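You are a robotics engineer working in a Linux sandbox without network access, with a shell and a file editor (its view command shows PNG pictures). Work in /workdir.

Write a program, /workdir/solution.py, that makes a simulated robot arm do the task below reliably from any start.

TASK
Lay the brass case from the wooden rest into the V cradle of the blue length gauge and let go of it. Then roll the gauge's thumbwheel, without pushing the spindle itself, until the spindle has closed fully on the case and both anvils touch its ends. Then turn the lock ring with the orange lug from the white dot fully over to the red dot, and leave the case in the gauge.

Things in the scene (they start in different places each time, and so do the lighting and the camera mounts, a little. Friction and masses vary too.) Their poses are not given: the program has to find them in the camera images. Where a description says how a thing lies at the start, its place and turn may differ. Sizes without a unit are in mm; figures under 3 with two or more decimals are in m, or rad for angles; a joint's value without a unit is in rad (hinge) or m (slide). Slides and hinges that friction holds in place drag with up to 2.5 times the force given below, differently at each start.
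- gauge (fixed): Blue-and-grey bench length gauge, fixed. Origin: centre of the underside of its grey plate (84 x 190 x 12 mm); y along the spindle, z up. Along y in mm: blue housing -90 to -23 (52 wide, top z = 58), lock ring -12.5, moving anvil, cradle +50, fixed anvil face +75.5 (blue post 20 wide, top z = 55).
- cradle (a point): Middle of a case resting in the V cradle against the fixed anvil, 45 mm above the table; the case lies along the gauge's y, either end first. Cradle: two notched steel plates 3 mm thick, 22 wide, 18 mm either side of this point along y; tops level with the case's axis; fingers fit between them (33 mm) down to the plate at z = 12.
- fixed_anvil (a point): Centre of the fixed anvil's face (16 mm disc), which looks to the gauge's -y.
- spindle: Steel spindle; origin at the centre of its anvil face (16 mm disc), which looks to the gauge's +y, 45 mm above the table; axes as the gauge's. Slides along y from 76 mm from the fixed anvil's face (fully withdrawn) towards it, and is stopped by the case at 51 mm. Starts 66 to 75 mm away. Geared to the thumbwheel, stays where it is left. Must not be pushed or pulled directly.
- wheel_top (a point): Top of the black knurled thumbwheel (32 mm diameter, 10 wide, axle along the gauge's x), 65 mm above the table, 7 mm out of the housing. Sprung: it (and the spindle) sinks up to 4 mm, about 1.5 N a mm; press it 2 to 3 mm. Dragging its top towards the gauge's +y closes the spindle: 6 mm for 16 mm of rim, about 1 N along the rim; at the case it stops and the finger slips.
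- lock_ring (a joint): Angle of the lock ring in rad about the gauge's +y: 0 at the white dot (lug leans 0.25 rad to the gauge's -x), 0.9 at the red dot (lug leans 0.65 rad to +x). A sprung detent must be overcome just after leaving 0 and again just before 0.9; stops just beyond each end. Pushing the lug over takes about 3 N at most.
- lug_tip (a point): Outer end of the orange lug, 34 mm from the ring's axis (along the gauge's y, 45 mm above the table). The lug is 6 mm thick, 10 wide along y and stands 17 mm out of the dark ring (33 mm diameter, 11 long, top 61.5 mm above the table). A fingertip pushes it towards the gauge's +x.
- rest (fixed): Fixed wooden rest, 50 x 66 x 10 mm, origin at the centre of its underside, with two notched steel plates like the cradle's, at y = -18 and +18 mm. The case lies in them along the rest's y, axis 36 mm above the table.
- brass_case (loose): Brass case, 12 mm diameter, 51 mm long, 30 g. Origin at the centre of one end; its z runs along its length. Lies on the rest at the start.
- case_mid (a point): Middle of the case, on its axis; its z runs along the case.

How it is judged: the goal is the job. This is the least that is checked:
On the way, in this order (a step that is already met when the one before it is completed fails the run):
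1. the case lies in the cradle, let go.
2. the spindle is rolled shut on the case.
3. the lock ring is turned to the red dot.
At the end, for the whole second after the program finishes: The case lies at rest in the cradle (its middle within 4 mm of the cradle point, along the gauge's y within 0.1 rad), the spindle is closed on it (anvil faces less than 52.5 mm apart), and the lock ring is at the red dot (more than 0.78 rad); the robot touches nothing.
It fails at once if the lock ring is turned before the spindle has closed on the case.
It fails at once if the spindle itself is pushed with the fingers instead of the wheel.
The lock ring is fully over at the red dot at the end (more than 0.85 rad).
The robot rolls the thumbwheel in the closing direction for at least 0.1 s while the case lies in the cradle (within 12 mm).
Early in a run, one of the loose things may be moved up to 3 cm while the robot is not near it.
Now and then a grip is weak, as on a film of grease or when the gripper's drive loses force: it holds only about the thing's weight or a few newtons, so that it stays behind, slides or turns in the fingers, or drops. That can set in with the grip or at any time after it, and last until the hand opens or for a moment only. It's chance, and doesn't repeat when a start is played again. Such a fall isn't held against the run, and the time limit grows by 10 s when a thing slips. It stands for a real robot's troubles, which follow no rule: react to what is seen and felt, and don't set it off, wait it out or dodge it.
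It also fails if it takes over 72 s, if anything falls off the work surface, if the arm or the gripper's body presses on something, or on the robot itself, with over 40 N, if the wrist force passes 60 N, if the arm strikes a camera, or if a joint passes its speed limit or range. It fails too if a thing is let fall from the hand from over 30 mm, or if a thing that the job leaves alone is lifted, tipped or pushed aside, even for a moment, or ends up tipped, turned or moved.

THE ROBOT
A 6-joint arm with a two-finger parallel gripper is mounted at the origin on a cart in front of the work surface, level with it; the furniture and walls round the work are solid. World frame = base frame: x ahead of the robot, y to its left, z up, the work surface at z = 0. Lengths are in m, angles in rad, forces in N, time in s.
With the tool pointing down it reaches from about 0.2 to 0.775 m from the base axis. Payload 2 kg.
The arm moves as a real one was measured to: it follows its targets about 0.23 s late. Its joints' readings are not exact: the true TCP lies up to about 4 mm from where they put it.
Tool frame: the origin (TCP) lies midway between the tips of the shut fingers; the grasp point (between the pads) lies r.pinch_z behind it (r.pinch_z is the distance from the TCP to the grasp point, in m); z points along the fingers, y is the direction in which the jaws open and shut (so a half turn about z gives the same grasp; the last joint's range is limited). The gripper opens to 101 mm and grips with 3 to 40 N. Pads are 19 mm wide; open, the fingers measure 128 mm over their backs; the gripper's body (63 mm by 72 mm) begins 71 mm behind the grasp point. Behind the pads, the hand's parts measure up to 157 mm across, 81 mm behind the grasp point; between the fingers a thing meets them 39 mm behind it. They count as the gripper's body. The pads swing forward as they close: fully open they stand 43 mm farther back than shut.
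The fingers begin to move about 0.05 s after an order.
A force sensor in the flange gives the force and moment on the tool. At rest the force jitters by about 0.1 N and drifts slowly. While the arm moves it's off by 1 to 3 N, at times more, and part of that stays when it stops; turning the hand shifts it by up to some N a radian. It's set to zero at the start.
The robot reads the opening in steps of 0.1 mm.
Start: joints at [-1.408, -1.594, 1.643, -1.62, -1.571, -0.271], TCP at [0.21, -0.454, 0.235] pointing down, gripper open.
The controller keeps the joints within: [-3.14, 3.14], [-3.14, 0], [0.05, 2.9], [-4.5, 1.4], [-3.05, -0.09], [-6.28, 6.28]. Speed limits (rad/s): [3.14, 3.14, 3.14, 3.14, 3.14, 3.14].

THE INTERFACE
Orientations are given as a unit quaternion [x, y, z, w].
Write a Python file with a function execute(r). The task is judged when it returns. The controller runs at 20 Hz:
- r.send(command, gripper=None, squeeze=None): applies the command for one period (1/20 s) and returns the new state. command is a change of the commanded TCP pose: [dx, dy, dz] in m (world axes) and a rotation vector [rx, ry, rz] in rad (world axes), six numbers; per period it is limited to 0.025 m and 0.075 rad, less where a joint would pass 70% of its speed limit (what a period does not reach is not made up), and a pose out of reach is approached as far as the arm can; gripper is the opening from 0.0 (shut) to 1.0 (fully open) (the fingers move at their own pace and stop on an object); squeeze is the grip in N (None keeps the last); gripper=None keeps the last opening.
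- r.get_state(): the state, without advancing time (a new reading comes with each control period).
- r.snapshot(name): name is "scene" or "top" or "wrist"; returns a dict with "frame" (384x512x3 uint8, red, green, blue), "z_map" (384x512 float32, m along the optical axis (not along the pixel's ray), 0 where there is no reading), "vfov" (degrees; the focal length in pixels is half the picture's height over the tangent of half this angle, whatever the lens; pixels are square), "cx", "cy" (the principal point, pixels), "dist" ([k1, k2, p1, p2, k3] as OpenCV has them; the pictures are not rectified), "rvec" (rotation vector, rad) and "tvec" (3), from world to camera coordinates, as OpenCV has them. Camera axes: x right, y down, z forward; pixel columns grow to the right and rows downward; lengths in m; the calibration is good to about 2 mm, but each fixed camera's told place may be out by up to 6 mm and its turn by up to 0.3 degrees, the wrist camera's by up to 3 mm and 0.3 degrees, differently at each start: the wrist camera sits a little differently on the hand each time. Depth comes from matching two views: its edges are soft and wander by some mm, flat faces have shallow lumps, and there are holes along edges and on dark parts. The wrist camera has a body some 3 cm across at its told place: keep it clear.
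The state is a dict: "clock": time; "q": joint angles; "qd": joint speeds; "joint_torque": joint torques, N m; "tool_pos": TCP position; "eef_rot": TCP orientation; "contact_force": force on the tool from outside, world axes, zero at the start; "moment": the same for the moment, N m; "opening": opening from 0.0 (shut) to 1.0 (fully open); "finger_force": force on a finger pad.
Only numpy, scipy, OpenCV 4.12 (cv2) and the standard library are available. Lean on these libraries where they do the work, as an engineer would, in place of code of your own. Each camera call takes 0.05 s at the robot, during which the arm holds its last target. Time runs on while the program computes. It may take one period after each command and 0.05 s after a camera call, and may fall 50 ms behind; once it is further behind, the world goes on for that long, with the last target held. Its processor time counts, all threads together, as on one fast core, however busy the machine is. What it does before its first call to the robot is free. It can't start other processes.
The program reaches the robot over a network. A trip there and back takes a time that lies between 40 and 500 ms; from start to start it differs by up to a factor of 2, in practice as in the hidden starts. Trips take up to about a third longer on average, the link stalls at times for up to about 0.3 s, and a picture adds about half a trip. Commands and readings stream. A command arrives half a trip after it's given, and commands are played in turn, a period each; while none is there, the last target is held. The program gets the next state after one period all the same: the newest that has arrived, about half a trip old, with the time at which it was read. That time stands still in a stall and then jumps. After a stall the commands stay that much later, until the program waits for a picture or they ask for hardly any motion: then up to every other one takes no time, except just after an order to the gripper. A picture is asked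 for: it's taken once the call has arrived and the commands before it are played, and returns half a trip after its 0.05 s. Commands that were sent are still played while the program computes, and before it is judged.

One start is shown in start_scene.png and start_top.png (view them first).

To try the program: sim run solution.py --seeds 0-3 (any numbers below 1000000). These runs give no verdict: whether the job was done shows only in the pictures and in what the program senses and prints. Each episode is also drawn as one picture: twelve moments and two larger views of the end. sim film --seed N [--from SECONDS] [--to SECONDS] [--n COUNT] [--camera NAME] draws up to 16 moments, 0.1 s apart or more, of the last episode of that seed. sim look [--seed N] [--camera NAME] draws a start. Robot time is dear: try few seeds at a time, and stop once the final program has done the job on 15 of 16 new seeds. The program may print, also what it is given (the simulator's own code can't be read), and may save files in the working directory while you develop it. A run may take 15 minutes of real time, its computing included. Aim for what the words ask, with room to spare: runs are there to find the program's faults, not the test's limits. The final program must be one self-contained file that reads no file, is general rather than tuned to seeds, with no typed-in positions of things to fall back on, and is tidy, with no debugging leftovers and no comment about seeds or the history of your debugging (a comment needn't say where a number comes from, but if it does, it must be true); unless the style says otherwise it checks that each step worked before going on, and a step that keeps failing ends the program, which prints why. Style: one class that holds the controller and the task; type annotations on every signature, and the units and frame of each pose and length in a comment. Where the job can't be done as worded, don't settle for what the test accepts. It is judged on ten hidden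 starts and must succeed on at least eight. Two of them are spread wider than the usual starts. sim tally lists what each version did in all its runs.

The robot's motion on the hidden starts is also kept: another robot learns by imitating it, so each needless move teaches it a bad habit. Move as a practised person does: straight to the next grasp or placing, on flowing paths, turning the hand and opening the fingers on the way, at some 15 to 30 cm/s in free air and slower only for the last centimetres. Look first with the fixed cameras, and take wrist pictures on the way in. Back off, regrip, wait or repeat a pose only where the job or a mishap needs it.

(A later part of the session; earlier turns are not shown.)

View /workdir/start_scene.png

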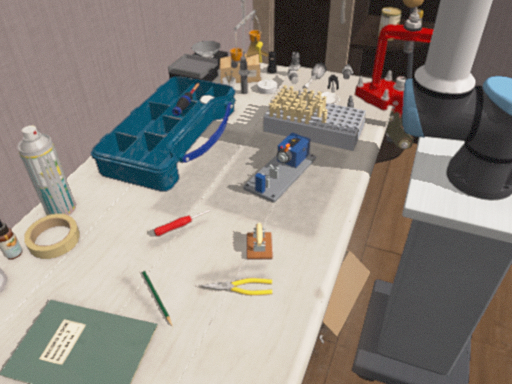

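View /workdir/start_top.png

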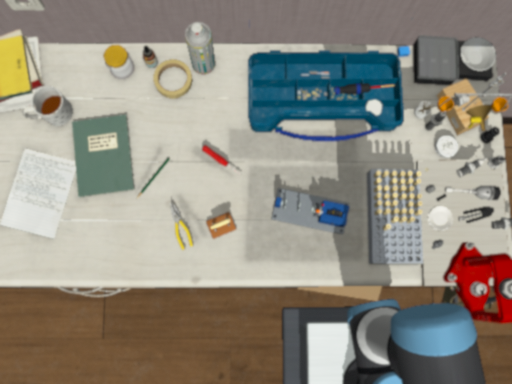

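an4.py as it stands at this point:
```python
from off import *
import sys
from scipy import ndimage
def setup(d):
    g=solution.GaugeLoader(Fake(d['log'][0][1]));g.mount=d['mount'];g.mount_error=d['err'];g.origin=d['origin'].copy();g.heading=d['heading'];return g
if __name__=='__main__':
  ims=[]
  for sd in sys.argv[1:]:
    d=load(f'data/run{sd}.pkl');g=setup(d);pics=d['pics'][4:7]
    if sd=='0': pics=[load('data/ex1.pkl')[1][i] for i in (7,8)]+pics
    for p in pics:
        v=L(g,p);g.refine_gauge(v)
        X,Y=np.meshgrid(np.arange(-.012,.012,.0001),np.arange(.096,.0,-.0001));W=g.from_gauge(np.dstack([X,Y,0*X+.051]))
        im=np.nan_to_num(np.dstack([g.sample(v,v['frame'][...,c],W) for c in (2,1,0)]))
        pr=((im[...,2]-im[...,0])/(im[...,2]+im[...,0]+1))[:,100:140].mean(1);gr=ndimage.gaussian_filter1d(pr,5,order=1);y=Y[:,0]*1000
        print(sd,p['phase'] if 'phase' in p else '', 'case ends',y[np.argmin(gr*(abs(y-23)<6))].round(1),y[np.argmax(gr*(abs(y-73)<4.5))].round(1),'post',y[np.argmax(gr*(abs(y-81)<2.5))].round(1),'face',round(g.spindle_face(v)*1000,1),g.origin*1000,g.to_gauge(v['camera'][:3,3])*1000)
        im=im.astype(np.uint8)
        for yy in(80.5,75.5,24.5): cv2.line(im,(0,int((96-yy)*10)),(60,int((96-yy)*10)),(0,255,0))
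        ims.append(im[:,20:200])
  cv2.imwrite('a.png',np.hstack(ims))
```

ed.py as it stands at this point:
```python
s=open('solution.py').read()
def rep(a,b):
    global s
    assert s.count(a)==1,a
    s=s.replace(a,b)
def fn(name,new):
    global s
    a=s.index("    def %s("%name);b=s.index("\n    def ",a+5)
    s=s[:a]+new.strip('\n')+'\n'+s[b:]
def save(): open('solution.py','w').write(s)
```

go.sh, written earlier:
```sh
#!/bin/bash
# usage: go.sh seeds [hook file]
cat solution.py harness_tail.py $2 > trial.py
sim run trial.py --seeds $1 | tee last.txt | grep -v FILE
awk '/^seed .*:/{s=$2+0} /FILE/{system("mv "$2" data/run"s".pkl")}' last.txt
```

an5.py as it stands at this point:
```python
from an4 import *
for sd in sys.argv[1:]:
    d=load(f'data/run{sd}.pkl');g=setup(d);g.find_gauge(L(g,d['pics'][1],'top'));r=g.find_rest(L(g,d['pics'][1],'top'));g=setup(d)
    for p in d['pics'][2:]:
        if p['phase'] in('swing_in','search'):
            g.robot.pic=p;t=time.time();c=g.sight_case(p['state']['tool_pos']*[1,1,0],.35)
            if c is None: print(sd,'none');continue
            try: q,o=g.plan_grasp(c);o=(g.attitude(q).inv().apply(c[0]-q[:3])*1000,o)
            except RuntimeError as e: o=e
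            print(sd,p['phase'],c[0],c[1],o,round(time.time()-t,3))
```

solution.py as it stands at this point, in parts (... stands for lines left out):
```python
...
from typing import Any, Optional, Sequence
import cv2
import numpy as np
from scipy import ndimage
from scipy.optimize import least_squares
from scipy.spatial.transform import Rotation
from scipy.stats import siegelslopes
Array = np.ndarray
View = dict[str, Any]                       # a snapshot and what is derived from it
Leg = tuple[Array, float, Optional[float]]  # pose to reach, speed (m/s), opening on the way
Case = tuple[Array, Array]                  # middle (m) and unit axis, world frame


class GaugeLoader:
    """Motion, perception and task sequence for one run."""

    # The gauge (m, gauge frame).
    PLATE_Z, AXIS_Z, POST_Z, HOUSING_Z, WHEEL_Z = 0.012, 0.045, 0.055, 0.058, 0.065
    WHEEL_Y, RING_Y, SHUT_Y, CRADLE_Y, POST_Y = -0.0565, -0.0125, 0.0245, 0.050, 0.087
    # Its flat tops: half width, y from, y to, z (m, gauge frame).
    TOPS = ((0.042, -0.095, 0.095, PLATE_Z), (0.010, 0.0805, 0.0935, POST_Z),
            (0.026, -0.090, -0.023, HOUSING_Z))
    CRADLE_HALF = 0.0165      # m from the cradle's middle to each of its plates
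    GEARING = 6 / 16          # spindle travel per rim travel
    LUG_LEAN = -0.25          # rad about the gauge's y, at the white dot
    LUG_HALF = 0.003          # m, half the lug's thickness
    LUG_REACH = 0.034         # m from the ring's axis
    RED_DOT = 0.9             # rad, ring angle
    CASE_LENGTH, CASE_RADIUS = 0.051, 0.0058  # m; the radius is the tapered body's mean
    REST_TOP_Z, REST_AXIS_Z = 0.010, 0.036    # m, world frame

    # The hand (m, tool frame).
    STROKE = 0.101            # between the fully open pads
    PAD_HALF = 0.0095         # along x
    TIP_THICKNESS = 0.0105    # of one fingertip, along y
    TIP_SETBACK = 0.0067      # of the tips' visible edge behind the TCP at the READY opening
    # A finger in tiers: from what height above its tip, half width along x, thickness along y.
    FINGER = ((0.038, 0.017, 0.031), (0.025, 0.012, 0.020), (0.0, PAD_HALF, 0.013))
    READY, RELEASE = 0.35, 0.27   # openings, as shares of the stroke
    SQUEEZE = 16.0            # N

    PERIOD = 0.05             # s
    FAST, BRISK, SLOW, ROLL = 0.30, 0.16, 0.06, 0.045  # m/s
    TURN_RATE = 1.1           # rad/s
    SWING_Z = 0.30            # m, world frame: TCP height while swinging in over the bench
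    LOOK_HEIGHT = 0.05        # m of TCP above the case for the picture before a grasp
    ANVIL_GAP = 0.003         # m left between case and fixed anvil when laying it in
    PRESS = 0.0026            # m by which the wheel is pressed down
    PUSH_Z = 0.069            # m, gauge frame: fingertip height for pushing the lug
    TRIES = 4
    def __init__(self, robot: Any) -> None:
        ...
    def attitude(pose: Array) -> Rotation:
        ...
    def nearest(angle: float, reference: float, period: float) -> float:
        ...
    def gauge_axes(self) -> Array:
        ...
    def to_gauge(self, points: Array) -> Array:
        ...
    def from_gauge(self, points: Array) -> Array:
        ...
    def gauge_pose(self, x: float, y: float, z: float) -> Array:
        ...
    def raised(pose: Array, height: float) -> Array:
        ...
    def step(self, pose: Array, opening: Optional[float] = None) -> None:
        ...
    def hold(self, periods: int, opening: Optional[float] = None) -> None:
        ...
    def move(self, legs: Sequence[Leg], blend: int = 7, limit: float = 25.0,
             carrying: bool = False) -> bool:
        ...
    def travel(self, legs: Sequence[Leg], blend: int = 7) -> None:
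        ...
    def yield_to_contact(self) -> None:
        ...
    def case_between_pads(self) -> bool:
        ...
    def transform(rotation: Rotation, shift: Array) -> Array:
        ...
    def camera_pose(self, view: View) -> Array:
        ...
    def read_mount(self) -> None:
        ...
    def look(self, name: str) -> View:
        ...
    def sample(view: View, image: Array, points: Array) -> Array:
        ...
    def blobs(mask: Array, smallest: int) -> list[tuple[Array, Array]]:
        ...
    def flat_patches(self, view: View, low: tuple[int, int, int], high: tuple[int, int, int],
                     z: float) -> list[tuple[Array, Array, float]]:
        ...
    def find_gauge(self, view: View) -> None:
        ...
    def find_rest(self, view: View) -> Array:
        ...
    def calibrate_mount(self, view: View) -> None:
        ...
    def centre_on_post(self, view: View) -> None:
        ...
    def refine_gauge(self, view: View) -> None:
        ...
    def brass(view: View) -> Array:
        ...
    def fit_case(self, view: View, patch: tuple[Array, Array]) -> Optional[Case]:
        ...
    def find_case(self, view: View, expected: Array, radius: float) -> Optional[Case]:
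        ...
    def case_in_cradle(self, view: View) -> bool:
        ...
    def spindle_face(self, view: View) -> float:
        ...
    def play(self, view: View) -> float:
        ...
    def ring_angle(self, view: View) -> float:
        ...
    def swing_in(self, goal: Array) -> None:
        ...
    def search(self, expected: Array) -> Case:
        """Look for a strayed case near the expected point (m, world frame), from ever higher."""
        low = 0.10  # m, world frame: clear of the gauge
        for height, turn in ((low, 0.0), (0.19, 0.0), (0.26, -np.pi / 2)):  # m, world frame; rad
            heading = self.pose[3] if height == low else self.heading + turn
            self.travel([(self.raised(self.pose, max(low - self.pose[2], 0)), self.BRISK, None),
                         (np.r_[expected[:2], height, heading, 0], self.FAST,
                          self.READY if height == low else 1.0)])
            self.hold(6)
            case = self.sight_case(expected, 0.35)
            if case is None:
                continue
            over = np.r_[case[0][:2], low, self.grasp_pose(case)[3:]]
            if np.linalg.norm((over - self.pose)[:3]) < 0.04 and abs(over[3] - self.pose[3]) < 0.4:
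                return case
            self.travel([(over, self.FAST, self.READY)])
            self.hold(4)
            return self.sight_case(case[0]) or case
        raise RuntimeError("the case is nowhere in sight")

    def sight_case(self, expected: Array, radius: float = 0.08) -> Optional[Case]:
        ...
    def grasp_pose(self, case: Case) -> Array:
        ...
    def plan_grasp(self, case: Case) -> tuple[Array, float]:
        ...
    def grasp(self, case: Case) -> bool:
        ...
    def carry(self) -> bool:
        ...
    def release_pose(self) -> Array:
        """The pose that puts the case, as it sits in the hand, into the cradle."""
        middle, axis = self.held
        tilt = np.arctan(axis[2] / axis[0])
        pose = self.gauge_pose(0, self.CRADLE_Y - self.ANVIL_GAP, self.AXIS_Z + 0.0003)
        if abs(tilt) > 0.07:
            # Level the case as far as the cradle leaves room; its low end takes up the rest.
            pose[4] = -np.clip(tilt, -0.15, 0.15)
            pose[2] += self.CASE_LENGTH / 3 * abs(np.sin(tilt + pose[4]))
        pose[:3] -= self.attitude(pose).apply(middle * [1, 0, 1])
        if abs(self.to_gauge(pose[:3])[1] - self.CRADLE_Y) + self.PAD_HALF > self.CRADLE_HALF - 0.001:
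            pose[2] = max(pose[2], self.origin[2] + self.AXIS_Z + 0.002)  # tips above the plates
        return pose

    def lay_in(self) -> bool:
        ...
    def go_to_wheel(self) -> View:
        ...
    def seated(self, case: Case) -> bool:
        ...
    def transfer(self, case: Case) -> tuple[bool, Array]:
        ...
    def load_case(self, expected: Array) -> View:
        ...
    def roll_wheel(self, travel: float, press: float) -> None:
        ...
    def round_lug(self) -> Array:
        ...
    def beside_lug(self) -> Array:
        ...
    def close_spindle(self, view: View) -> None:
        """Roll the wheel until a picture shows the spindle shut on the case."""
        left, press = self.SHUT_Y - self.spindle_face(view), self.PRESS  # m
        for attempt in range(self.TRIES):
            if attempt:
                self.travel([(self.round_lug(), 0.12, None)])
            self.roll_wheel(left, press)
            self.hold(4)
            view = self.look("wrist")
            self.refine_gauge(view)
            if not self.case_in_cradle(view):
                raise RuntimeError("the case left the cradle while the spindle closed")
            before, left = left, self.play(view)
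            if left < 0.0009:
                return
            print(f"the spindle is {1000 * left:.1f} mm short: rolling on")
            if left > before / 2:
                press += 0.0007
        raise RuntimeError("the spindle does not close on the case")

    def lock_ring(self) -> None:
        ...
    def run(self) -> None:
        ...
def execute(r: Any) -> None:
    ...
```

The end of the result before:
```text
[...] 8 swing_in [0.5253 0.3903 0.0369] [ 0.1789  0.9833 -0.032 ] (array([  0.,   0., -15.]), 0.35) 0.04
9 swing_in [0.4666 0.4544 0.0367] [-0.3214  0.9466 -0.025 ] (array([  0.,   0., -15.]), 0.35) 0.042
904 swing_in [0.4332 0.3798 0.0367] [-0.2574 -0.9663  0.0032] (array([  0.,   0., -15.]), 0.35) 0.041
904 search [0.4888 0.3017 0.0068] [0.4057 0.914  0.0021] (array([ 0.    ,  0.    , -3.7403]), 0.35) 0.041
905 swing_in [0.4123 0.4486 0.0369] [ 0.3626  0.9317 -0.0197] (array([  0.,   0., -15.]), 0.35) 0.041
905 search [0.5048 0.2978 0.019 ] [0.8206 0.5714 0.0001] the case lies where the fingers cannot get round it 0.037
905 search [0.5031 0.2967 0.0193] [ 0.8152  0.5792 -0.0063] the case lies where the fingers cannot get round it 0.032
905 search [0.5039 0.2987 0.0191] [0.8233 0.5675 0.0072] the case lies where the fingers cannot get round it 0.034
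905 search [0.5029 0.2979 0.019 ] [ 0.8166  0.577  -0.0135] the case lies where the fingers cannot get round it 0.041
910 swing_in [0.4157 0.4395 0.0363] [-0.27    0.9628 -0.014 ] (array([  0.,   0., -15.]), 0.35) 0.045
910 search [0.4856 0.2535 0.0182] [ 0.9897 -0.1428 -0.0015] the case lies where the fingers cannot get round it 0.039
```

```bash
cd /workdir; python3 - <<'E'
from an4 import *
d=load('data/run0.pkl');g=setup(d)
for k in (2,4):
  v=L(g,d['pics'][k]);T=(v['points']-v['tool'][:3,3])@v['tool'][:3,:3]*1000
  dp=np.where(v['z_map']>0,v['z_map'],np.float32(9));ok=(dp<cv2.erode(dp,np.ones((5,5)))+.005)&(dp<1)
  for h in range(0,90,6):
    m=ok&(-T[...,2]>h)&(-T[...,2]<h+6)&(abs(T[...,1])<70)&(abs(T[...,0])<45)
    if m.sum()>10: print(h,np.percentile(T[m][:,0],98).round(1),np.percentile(abs(T[m][:,1]),99).round(1),end=' | ')
  print()
for sd,k in(('910',4),('905',7)):
  d=load(f'data/run{sd}.pkl');g=setup(d);g.robot.pic=d['pics'][k];c=g.sight_case(d['origin'],.35);print(g.to_gauge(c[0]))
  A=g.attitude(g.grasp_pose(c)).as_matrix();n=(g.surroundings-c[0])@A*1000
  for x in range(36,-40,-4): print('%3d'%x,' '.join('%2d'%max(0,(-n[(abs(n[:,0]-x)<2)&(abs(n[:,1]-y)<2),2]).max(initial=0)) for y in range(-44,45,4)))
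E
```

```text
6 10.3 29.3 | 12 10.1 29.8 | 18 10.1 29.8 | 24 10.0 29.9 | 30 10.1 32.7 | 36 9.8 35.6 | 42 6.6 36.3 | 48 9.9 43.6 | 54 10.3 44.6 | 60 10.5 43.7 | 66 10.4 41.2 | 72 10.6 38.9 | 78 10.6 36.9 | 84 10.6 34.6 | 
0 10.1 12.1 | 6 10.3 12.4 | 12 10.0 12.5 | 18 10.0 12.7 | 24 9.9 13.9 | 30 9.9 16.2 | 36 6.4 18.2 | 42 9.5 25.0 | 48 10.3 27.0 | 54 10.3 27.3 | 60 10.4 27.2 | 66 10.5 26.9 | 72 10.6 26.7 | 78 10.6 26.3 | 84 10.6 26.1 | 
[0.0131 0.0476 0.0177]
 36  0  0  0  0  0  0  0  0  0  0  0  0  0  0  0  0  0  0  0  0  0  0  0
 32  0  0  0  0  0  0  0  0  0  0  0  0  0  0  0  0  0  0  0  0  0  0  0
 28  0  0  0  0  0  0  0  0  0  0  0  0  0  0  0  0  0  0  0  0  0  0  0
 24  0  0  0  0  0  0  0  0  0  0  4  5  3  0  0  0  0  0  0  0  0  0  0
 20  0  0  0  0  0  0  0  0  0  0  4  5  3  0  0  0  0  0  0  0  0  0  0
 16  0  0  0  0  0  0  0  0  0  0  5  6  5  0  0  0  0  0  0  0  0  0  0
 12  0  0  0  0  0  0  0  0  0  0  5  7  5  0  0  0  0  0  0  0  0  0  0
  8  0  0  0  0  0  0  0  0  0  0  6  7  4  0  0  0  0  0  0  0  0  0  0
  4  0  0  0  0  0  0  0  0  0  0  5  6  5  0  0  0  0  0  0  0  0  0  0
  0 37 37 35  0  0 13 15  0  0  0  6  7  6  0  0  0  0  0  0  0  0  0  0
 -4 38 38 38 35 30 26 27  0  0  0  6  7  6  0 26 26  0  0  0  0  0  0  0
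 -8 38 38 38 36 32 24 24  0  0  0  6  7  6  0 26 25  0  0  0  0  0 27 29
-12 38 38 37 36  0 20 18  0  0  0  6  7  5  0 22 20  0  0  0  0  0 35 34
-16 38 38 38 35 31 24 23  0  0  0  7  7  5  0 22 19  0  0  0  0  0 36 35
-20 37 38 38 34  0 27 25  0  0  0  7  7  5  0 26 22  0  0  0  0  0 35 34
-24  0  0  0  0  0 23  0  0  0  0  6  7  5  0 26 23  0  0  0  0  0 32 30
-28  0  0  0  0  0  0  0  0  0  0  0  0  0  0  0  0  0  0  0  0  0  0  0
-32  0  0  0  0  0  0  0  0  0  0  0  0  0  0  0  0  0  0  0  0  0  0  0
-36  0  0  0  0  0  0  0  0  0  0  0  0  0  0  0  0  0  0  0  0  0  0  0
[0.0111 0.0599 0.0179]
 36  0  0  0  0  0  0  0  0  0  0  0  0  0  0  0  0  0  0  0  0  0  0  0
 32  0  0  0  0  0  0  0  0  0  0  0  0  0  0  0  0  0  0  0  0  0  0  0
 28  0  0  0  0  0  0  0  0  0  0  0  0  0  0  0  0  0  0  0  0  0  0  0
 24  0  0  0  0  0  0  0  0  0  0  3  5  4  0  0  0  0  0  0  0  0  0  0
 20  0  0  0  0 37 37 33  0  0  0  3  5  4  0  0  0  0  0  0  0  0  0  0
 16  0  0 32 38 38 38 38  0  0  0  5  7  4  0  0  0  0  0  0  0  0  0  0
 12  0  0 38 37 38 38 37 35  0  0  5  6  6  0  0  0  0  0  0  0  0  0  0
  8  0 34 37 38 38 38 36 33  0 11  5  6  6  0  0  0  0  0  0  0  0  0  0
  4  0  0 36 37 37 36 35 30 25 26  5  6  6  0  0  0  0  0  0  0  0  0  0
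  0  0  0  0 36 36 33  0 19 23 22  5  6  5  0  0  0  0  0  0  0  0  0  0
 -4  0  0  0  0  0  0 23 22  0  0  6  6  5  0  0  0  0  0  0  0  0  0  0
 -8  0  0  0  0  0 21 26 22  0  0  5  6  6  0  0  0  0  0  0  0  0  0  0
-12  0  0  0  0  0  0  0  0  0  0  5  6  6  0  0  0  0  0  0  0  0  0  0
-16  0  0  0  0  0  0  0  0  0  0  6  6  6  0  0  0  0  0  0  0  0  0  0
-20  0  0  0  0  0  0  0  0  0  0  6  6  6  1  0 26 26  0  0  0  0  0  0
-24  0  0  0  0  0  0  0  0  0  0  6  6  5  0 23 24  0  0  0  0  0  0  0
-28  0  0  0  0  0  0  0  0  0  0  0  0  0 23 17  0  0  0  0  0  0  0  0
-32  0  0  0  0  0  0  0  0  0  0  0  0 27 25  0  0  0  0  0  0  0  0  0
-36  0  0  0  0  0  0  0  0  0  0  0  0 24 23  0  0  0  0  0  0  0  0  0
```

```bash
cd /workdir; python3 - <<'E'
from ed import *
fn('plan_grasp','''
    def grasp_depth(self, things: Array, spot: Array, heading: float, opening: float) -> float:
        """How far (m) the tips can go below a spot, past the things (points; both m, world frame)."""
        x, y, z = Rotation.from_euler("z", -heading).apply(things - spot).T  # m, x along tool x
        room = np.full(len(things), 1.0)
        for height, thickness in self.FINGER:
            under = (abs(x) < self.PAD_HALF + 0.003) \\
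                & (abs(y) < opening * self.STROKE / 2 + thickness + 0.002)
            room[under] = height - z[under]
        free = np.partition(room, 8)[8]  # the few highest points are noise
        return min(self.robot.pinch_z, free - np.clip(free / 2 - 0.002, 0.0003, 0.005))

    def plan_grasp(self, case: Case) -> tuple[Array, float]:
        """Pose and opening that take the case as deep and as centrally as things round it allow.

        Where no square grip fits, the hand comes askew and the closing pads turn the case.
        """
        middle, axis = case
        heading = self.grasp_heading(case)
        things = self.surroundings[(abs(self.surroundings - middle)[:, :2] < 0.06).all(axis=1)]
        off_axis = np.linalg.norm(np.cross(things - middle, axis), axis=1)
        things = things[off_axis > self.CASE_RADIUS + 0.003]
        if self.grasp_depth(things, middle, heading, self.READY) >= self.robot.pinch_z:
            return np.r_[middle - [0, 0, self.robot.pinch_z], heading, 0.0], self.READY
        for twist in (0.0, 0.35, -0.35, 0.7, -0.7):  # rad
            options = []
            for opening in (self.READY,) if twist else (self.READY, 0.25, 0.18):
                for shift in np.linspace(-0.020, 0.020, 11):  # m along the case
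                    spot = middle + shift * axis
                    depth = self.grasp_depth(things, spot, heading + twist, opening)
                    if depth > 0.002:
                        options.append((depth - 0.2 * abs(shift) + 0.01 * opening,
                                        spot - [0, 0, depth], opening))
            if options:
                _, tcp, opening = max(options, key=lambda option: option[0])
                return np.r_[tcp, heading + twist, 0.0], opening
        raise RuntimeError("the case lies where the fingers cannot get round it")
''')
fn('grasp_pose','''
    def grasp_heading(self, case: Case) -> float:
        """The heading (rad, world frame) along the case that leaves the least turn to the gauge."""
        return self.nearest(np.arctan2(case[1][1], case[1][0]), self.heading, np.pi)
''')
rep("self.grasp_pose(case)[3:]]","self.grasp_heading(case), 0.0]")
rep("from what height above its tip, half width along x, thickness along y.","from what height above its tip, and its thickness along y there.")
rep("((0.038, 0.017, 0.031), (0.025, 0.012, 0.020), (0.0, PAD_HALF, 0.013))","((0.040, 0.028), (0.025, 0.019), (0.0, 0.013))")
rep('''        if abs(self.to_gauge(pose[:3])[1] - self.CRADLE_Y) + self.PAD_HALF > self.CRADLE_HALF - 0.001:
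            pose[2] = max(pose[2], self.origin[2] + self.AXIS_Z + 0.002)  # tips above the plates
        return pose
''','''        # With an off-centre grip the fingers stay above the plates and short of the fixed anvil.
        x, y, z = self.to_gauge(pose[:3])
        if abs(y - self.CRADLE_Y) + self.PAD_HALF > self.CRADLE_HALF - 0.001:
            z = max(z, self.AXIS_Z + 0.002)
        y = min(y, self.ANVIL_Y - self.PAD_HALF - 0.0015)
        return np.r_[self.from_gauge(np.array([x, y, z])), pose[3:]]
''')
rep("    WHEEL_Y, RING_Y, SHUT_Y, CRADLE_Y, POST_Y = -0.0565, -0.0125, 0.0245, 0.050, 0.087\n","    WHEEL_Y, RING_Y, CRADLE_Y, ANVIL_Y, POST_Y = -0.0565, -0.0125, 0.050, 0.0755, 0.087\n")
rep("self.SHUT_Y - self.spindle_face(view), self.PRESS","self.ANVIL_Y - self.CASE_LENGTH - self.spindle_face(view), self.PRESS")
save()
E
python3 an5.py 8 904 905 910; sed -i 's/n>=1 /n>=3 /' hook_c.py; bash go.sh 10 hook_d.py; bash go.sh 11-13 hook_c.py
```

```text
8 swing_in [0.5253 0.3903 0.0369] [ 0.1789  0.9833 -0.032 ] (array([  0.,   0., -15.]), 0.35) 0.036
904 swing_in [0.4332 0.3798 0.0367] [-0.2574 -0.9663  0.0032] (array([  0.,   0., -15.]), 0.35) 0.037
904 search [0.4888 0.3017 0.0068] [0.4057 0.914  0.0021] (array([ 0.    ,  0.    , -3.7627]), 0.35) 0.046
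905 swing_in [0.4123 0.4486 0.0369] [ 0.3626  0.9317 -0.0197] (array([  0.,   0., -15.]), 0.35) 0.033
905 search [0.5048 0.2978 0.019 ] [0.8206 0.5714 0.0001] (array([ 9.1781,  7.7306, -4.0073]), 0.35) 0.049
905 search [0.5031 0.2967 0.0193] [ 0.8152  0.5792 -0.0063] (array([ 6.1186,  5.1536, -3.9062]), 0.35) 0.039
905 search [0.5039 0.2987 0.0191] [0.8233 0.5675 0.0072] (array([15.0296,  5.4862, -2.9825]), 0.35) 0.034
905 search [0.5029 0.2979 0.019 ] [ 0.8166  0.577  -0.0135] (array([ 6.1182,  5.1533, -3.6949]), 0.35) 0.046
910 swing_in [0.4157 0.4395 0.0363] [-0.27    0.9628 -0.014 ] (array([  0.,   0., -15.]), 0.35) 0.033
910 search [0.4856 0.2535 0.0182] [ 0.9897 -0.1428 -0.0015] (array([-12.    ,   0.    ,  -3.8111]), 0.35) 0.041
seed 10: ran (27.17 s, 0.08 s of it while the program computed)
  peaks (forces smoothed over 0.04 s; joint_speed as a share of its limit): {'wrist_N': 7.45, 'joint_speed': 0.18}
  printed:
    0.0 find_gauge (array([0.4582, 0.2119, 0.    ]), 1.3622)
    0.0 find_rest [0.4144 0.4379 0.036  1.8373 0.    ]
    4.7 calibrate_mount [-0.0029 -0.0015  0.0023]
    4.7 find_case (array([0.4157, 0.4395, 0.0363]), array([-0.27  ,  0.9628, -0.014 ]))
    4.7 plan_grasp (array([0.4157, 0.4395, 0.0213, 1.8442, 0.    ]), 0.35)
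    8.3 find_case (array([0.4659, 0.2617, 0.0846]), array([ 0.2018,  0.9789, -0.0318]))
    8.3 release_pose ((array([-0.0005, -0.0009, -0.0147]), array([0.9995, 0.0056, 0.0317])), array([0.    , 0.0475, 0.0306]), np.float64(0.0))
    the case did not reach the cradle: fetching it again
    10.2 find_case (array([0.5413, 0.2064, 0.0062]), array([ 0.233 ,  0.9723, -0.0178]))
    11.1 find_case (array([0.5411, 0.2063, 0.0062]), array([ 0.229 ,  0.9733, -0.0178]))
    11.1 plan_grasp (array([0.5411, 0.2063, 0.0023, 1.3397, 0.    ]), 0.35)
    14.7 find_case (array([0.475 , 0.2541, 0.0781]), array([ 0.2303,  0.972 , -0.0465]))
    14.7 release_pose ((array([ 0.0001, -0.0011, -0.0033]), array([0.9988, 0.018 , 0.0464])), array([0.    , 0.0469, 0.042 ]), np.float64(0.0))
    17.5 case_in_cradle True
    17.5 spindle_face 0.0048
    23.0 case_in_cradle True
    23.0 spindle_face 0.0244
    23.0 play 0.0002
    25.6 ring_angle 0.93
    DONE
seed 10 drawn, picture: /workdir/pics/film_18_10.png
1 run
seed 11: ran (27.12 s, 0.13 s of it while the program computed)
  peaks (forces smoothed over 0.04 s; joint_speed as a share of its limit): {'wrist_N': 7.16, 'joint_speed': 0.28}
  printed:
    0.0 find_gauge (array([0.443 , 0.1515, 0.    ]), 1.2948)
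    0.0 find_rest [0.4272 0.4063 0.036  1.2706 0.    ]
    4.6 calibrate_mount [-0.0035  0.0014  0.0022]
    4.6 find_case (array([0.4389, 0.4107, 0.037 ]), array([-0.2904, -0.9567,  0.0183]))
    4.6 plan_grasp (array([0.4389, 0.4107, 0.022 , 1.2761, 0.    ]), 0.35)
    8.2 find_case (array([0.4548, 0.199 , 0.0847]), array([ 0.2777,  0.9602, -0.0304]))
    8.2 release_pose ((array([-0.0011, -0.0006, -0.0147]), array([0.9995, 0.005 , 0.0304])), array([0.    , 0.0481, 0.0306]), np.float64(0.0))
    the case did not reach the cradle: fetching it again
    9.7 find_case (array([0.2721, 0.1726, 0.0064]), array([-0.2955,  0.9552, -0.0148]))
    11.0 find_case (array([0.2721, 0.1711, 0.008 ]), array([-0.3018,  0.9532, -0.0158]))
    11.0 plan_grasp (array([0.2721, 0.1711, 0.004 , 1.8774, 0.    ]), 0.35)
    14.8 find_case (array([0.463 , 0.1965, 0.0783]), array([-0.285 , -0.9582,  0.0268]))
    14.8 release_pose ((array([ 0.0003, -0.0008, -0.0033]), array([-0.9994, -0.021 , -0.0266])), array([0.    , 0.0467, 0.042 ]), np.float64(0.0))
    17.5 case_in_cradle True
    17.5 spindle_face 0.0055
    23.0 case_in_cradle True
    23.0 spindle_face 0.0251
    23.0 play -0.0001
    25.6 ring_angle 0.914
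    DONE
seed 12: ran (20.54 s, 0.08 s of it while the program computed)
  peaks (forces smoothed over 0.04 s; joint_speed as a share of its limit): {'wrist_N': 5.73, 'joint_speed': 0.19}
  printed:
    0.0 find_gauge (array([0.3914, 0.2648, 0.    ]), 1.3798)
    0.0 find_rest [0.3838 0.452  0.036  1.249  0.    ]
    4.8 calibrate_mount [ 0.0003  0.     -0.0003]
    4.8 find_case (array([0.3857, 0.4524, 0.0367]), array([ 0.3018,  0.9529, -0.0306]))
    4.8 plan_grasp (array([0.3857, 0.4524, 0.0217, 1.2641, 0.    ]), 0.35)
    8.0 find_case (array([0.3993, 0.3142, 0.0854]), array([ 0.2027,  0.9788, -0.029 ]))
    8.0 release_pose ((array([-0.0011, -0.0005, -0.0148]), array([0.9995, 0.0093, 0.0289])), array([-0.    ,  0.0481,  0.0305]), np.float64(0.0))
    the case did not reach the cradle: fetching it again
    9.3 find_case (array([0.4042, 0.309 , 0.046 ]), array([ 0.194 ,  0.981 , -0.0039]))
    10.7 case_in_cradle True
    10.7 spindle_face 0.0006
    16.6 case_in_cradle True
    16.6 spindle_face 0.024
    16.6 play 0.0003
    19.1 ring_angle 0.942
    DONE
seed 13: ran (14.52 s, 0.12 s of it while the program computed)
  peaks (forces smoothed over 0.04 s; joint_speed as a share of its limit): {'wrist_N': 3.37, 'joint_speed': 0.35}
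  printed:
    0.0 find_gauge (array([0.4764, 0.1655, 0.    ]), 1.4275)
    0.0 find_rest [0.404  0.4004 0.036  1.1711 0.    ]
    4.6 calibrate_mount [-0.0008  0.0018  0.0007]
    4.6 find_case (array([0.4031, 0.4031, 0.0371]), array([ 0.3854,  0.9227, -0.0131]))
    4.6 plan_grasp (array([0.4031, 0.4031, 0.0221, 1.1751, 0.    ]), 0.35)
    8.1 find_case (array([0.4795, 0.2191, 0.0851]), array([ 0.1588,  0.9869, -0.0298]))
    8.1 release_pose ((array([-0.0007, -0.0005, -0.0147]), array([0.9995, 0.0055, 0.0296])), array([0.    , 0.0477, 0.0306]), np.float64(0.0))
    the case did not reach the cradle: fetching it again
    9.5 find_case None
    10.7 find_case None
    12.9 find_case None
    STOPPED the case is nowhere in sight
seed 11 drawn, picture: /workdir/pics/film_21_11.png
seed 12 drawn, picture: /workdir/pics/film_21_12.png
seed 13 drawn, picture: /workdir/pics/film_21_13.png
3 run
```

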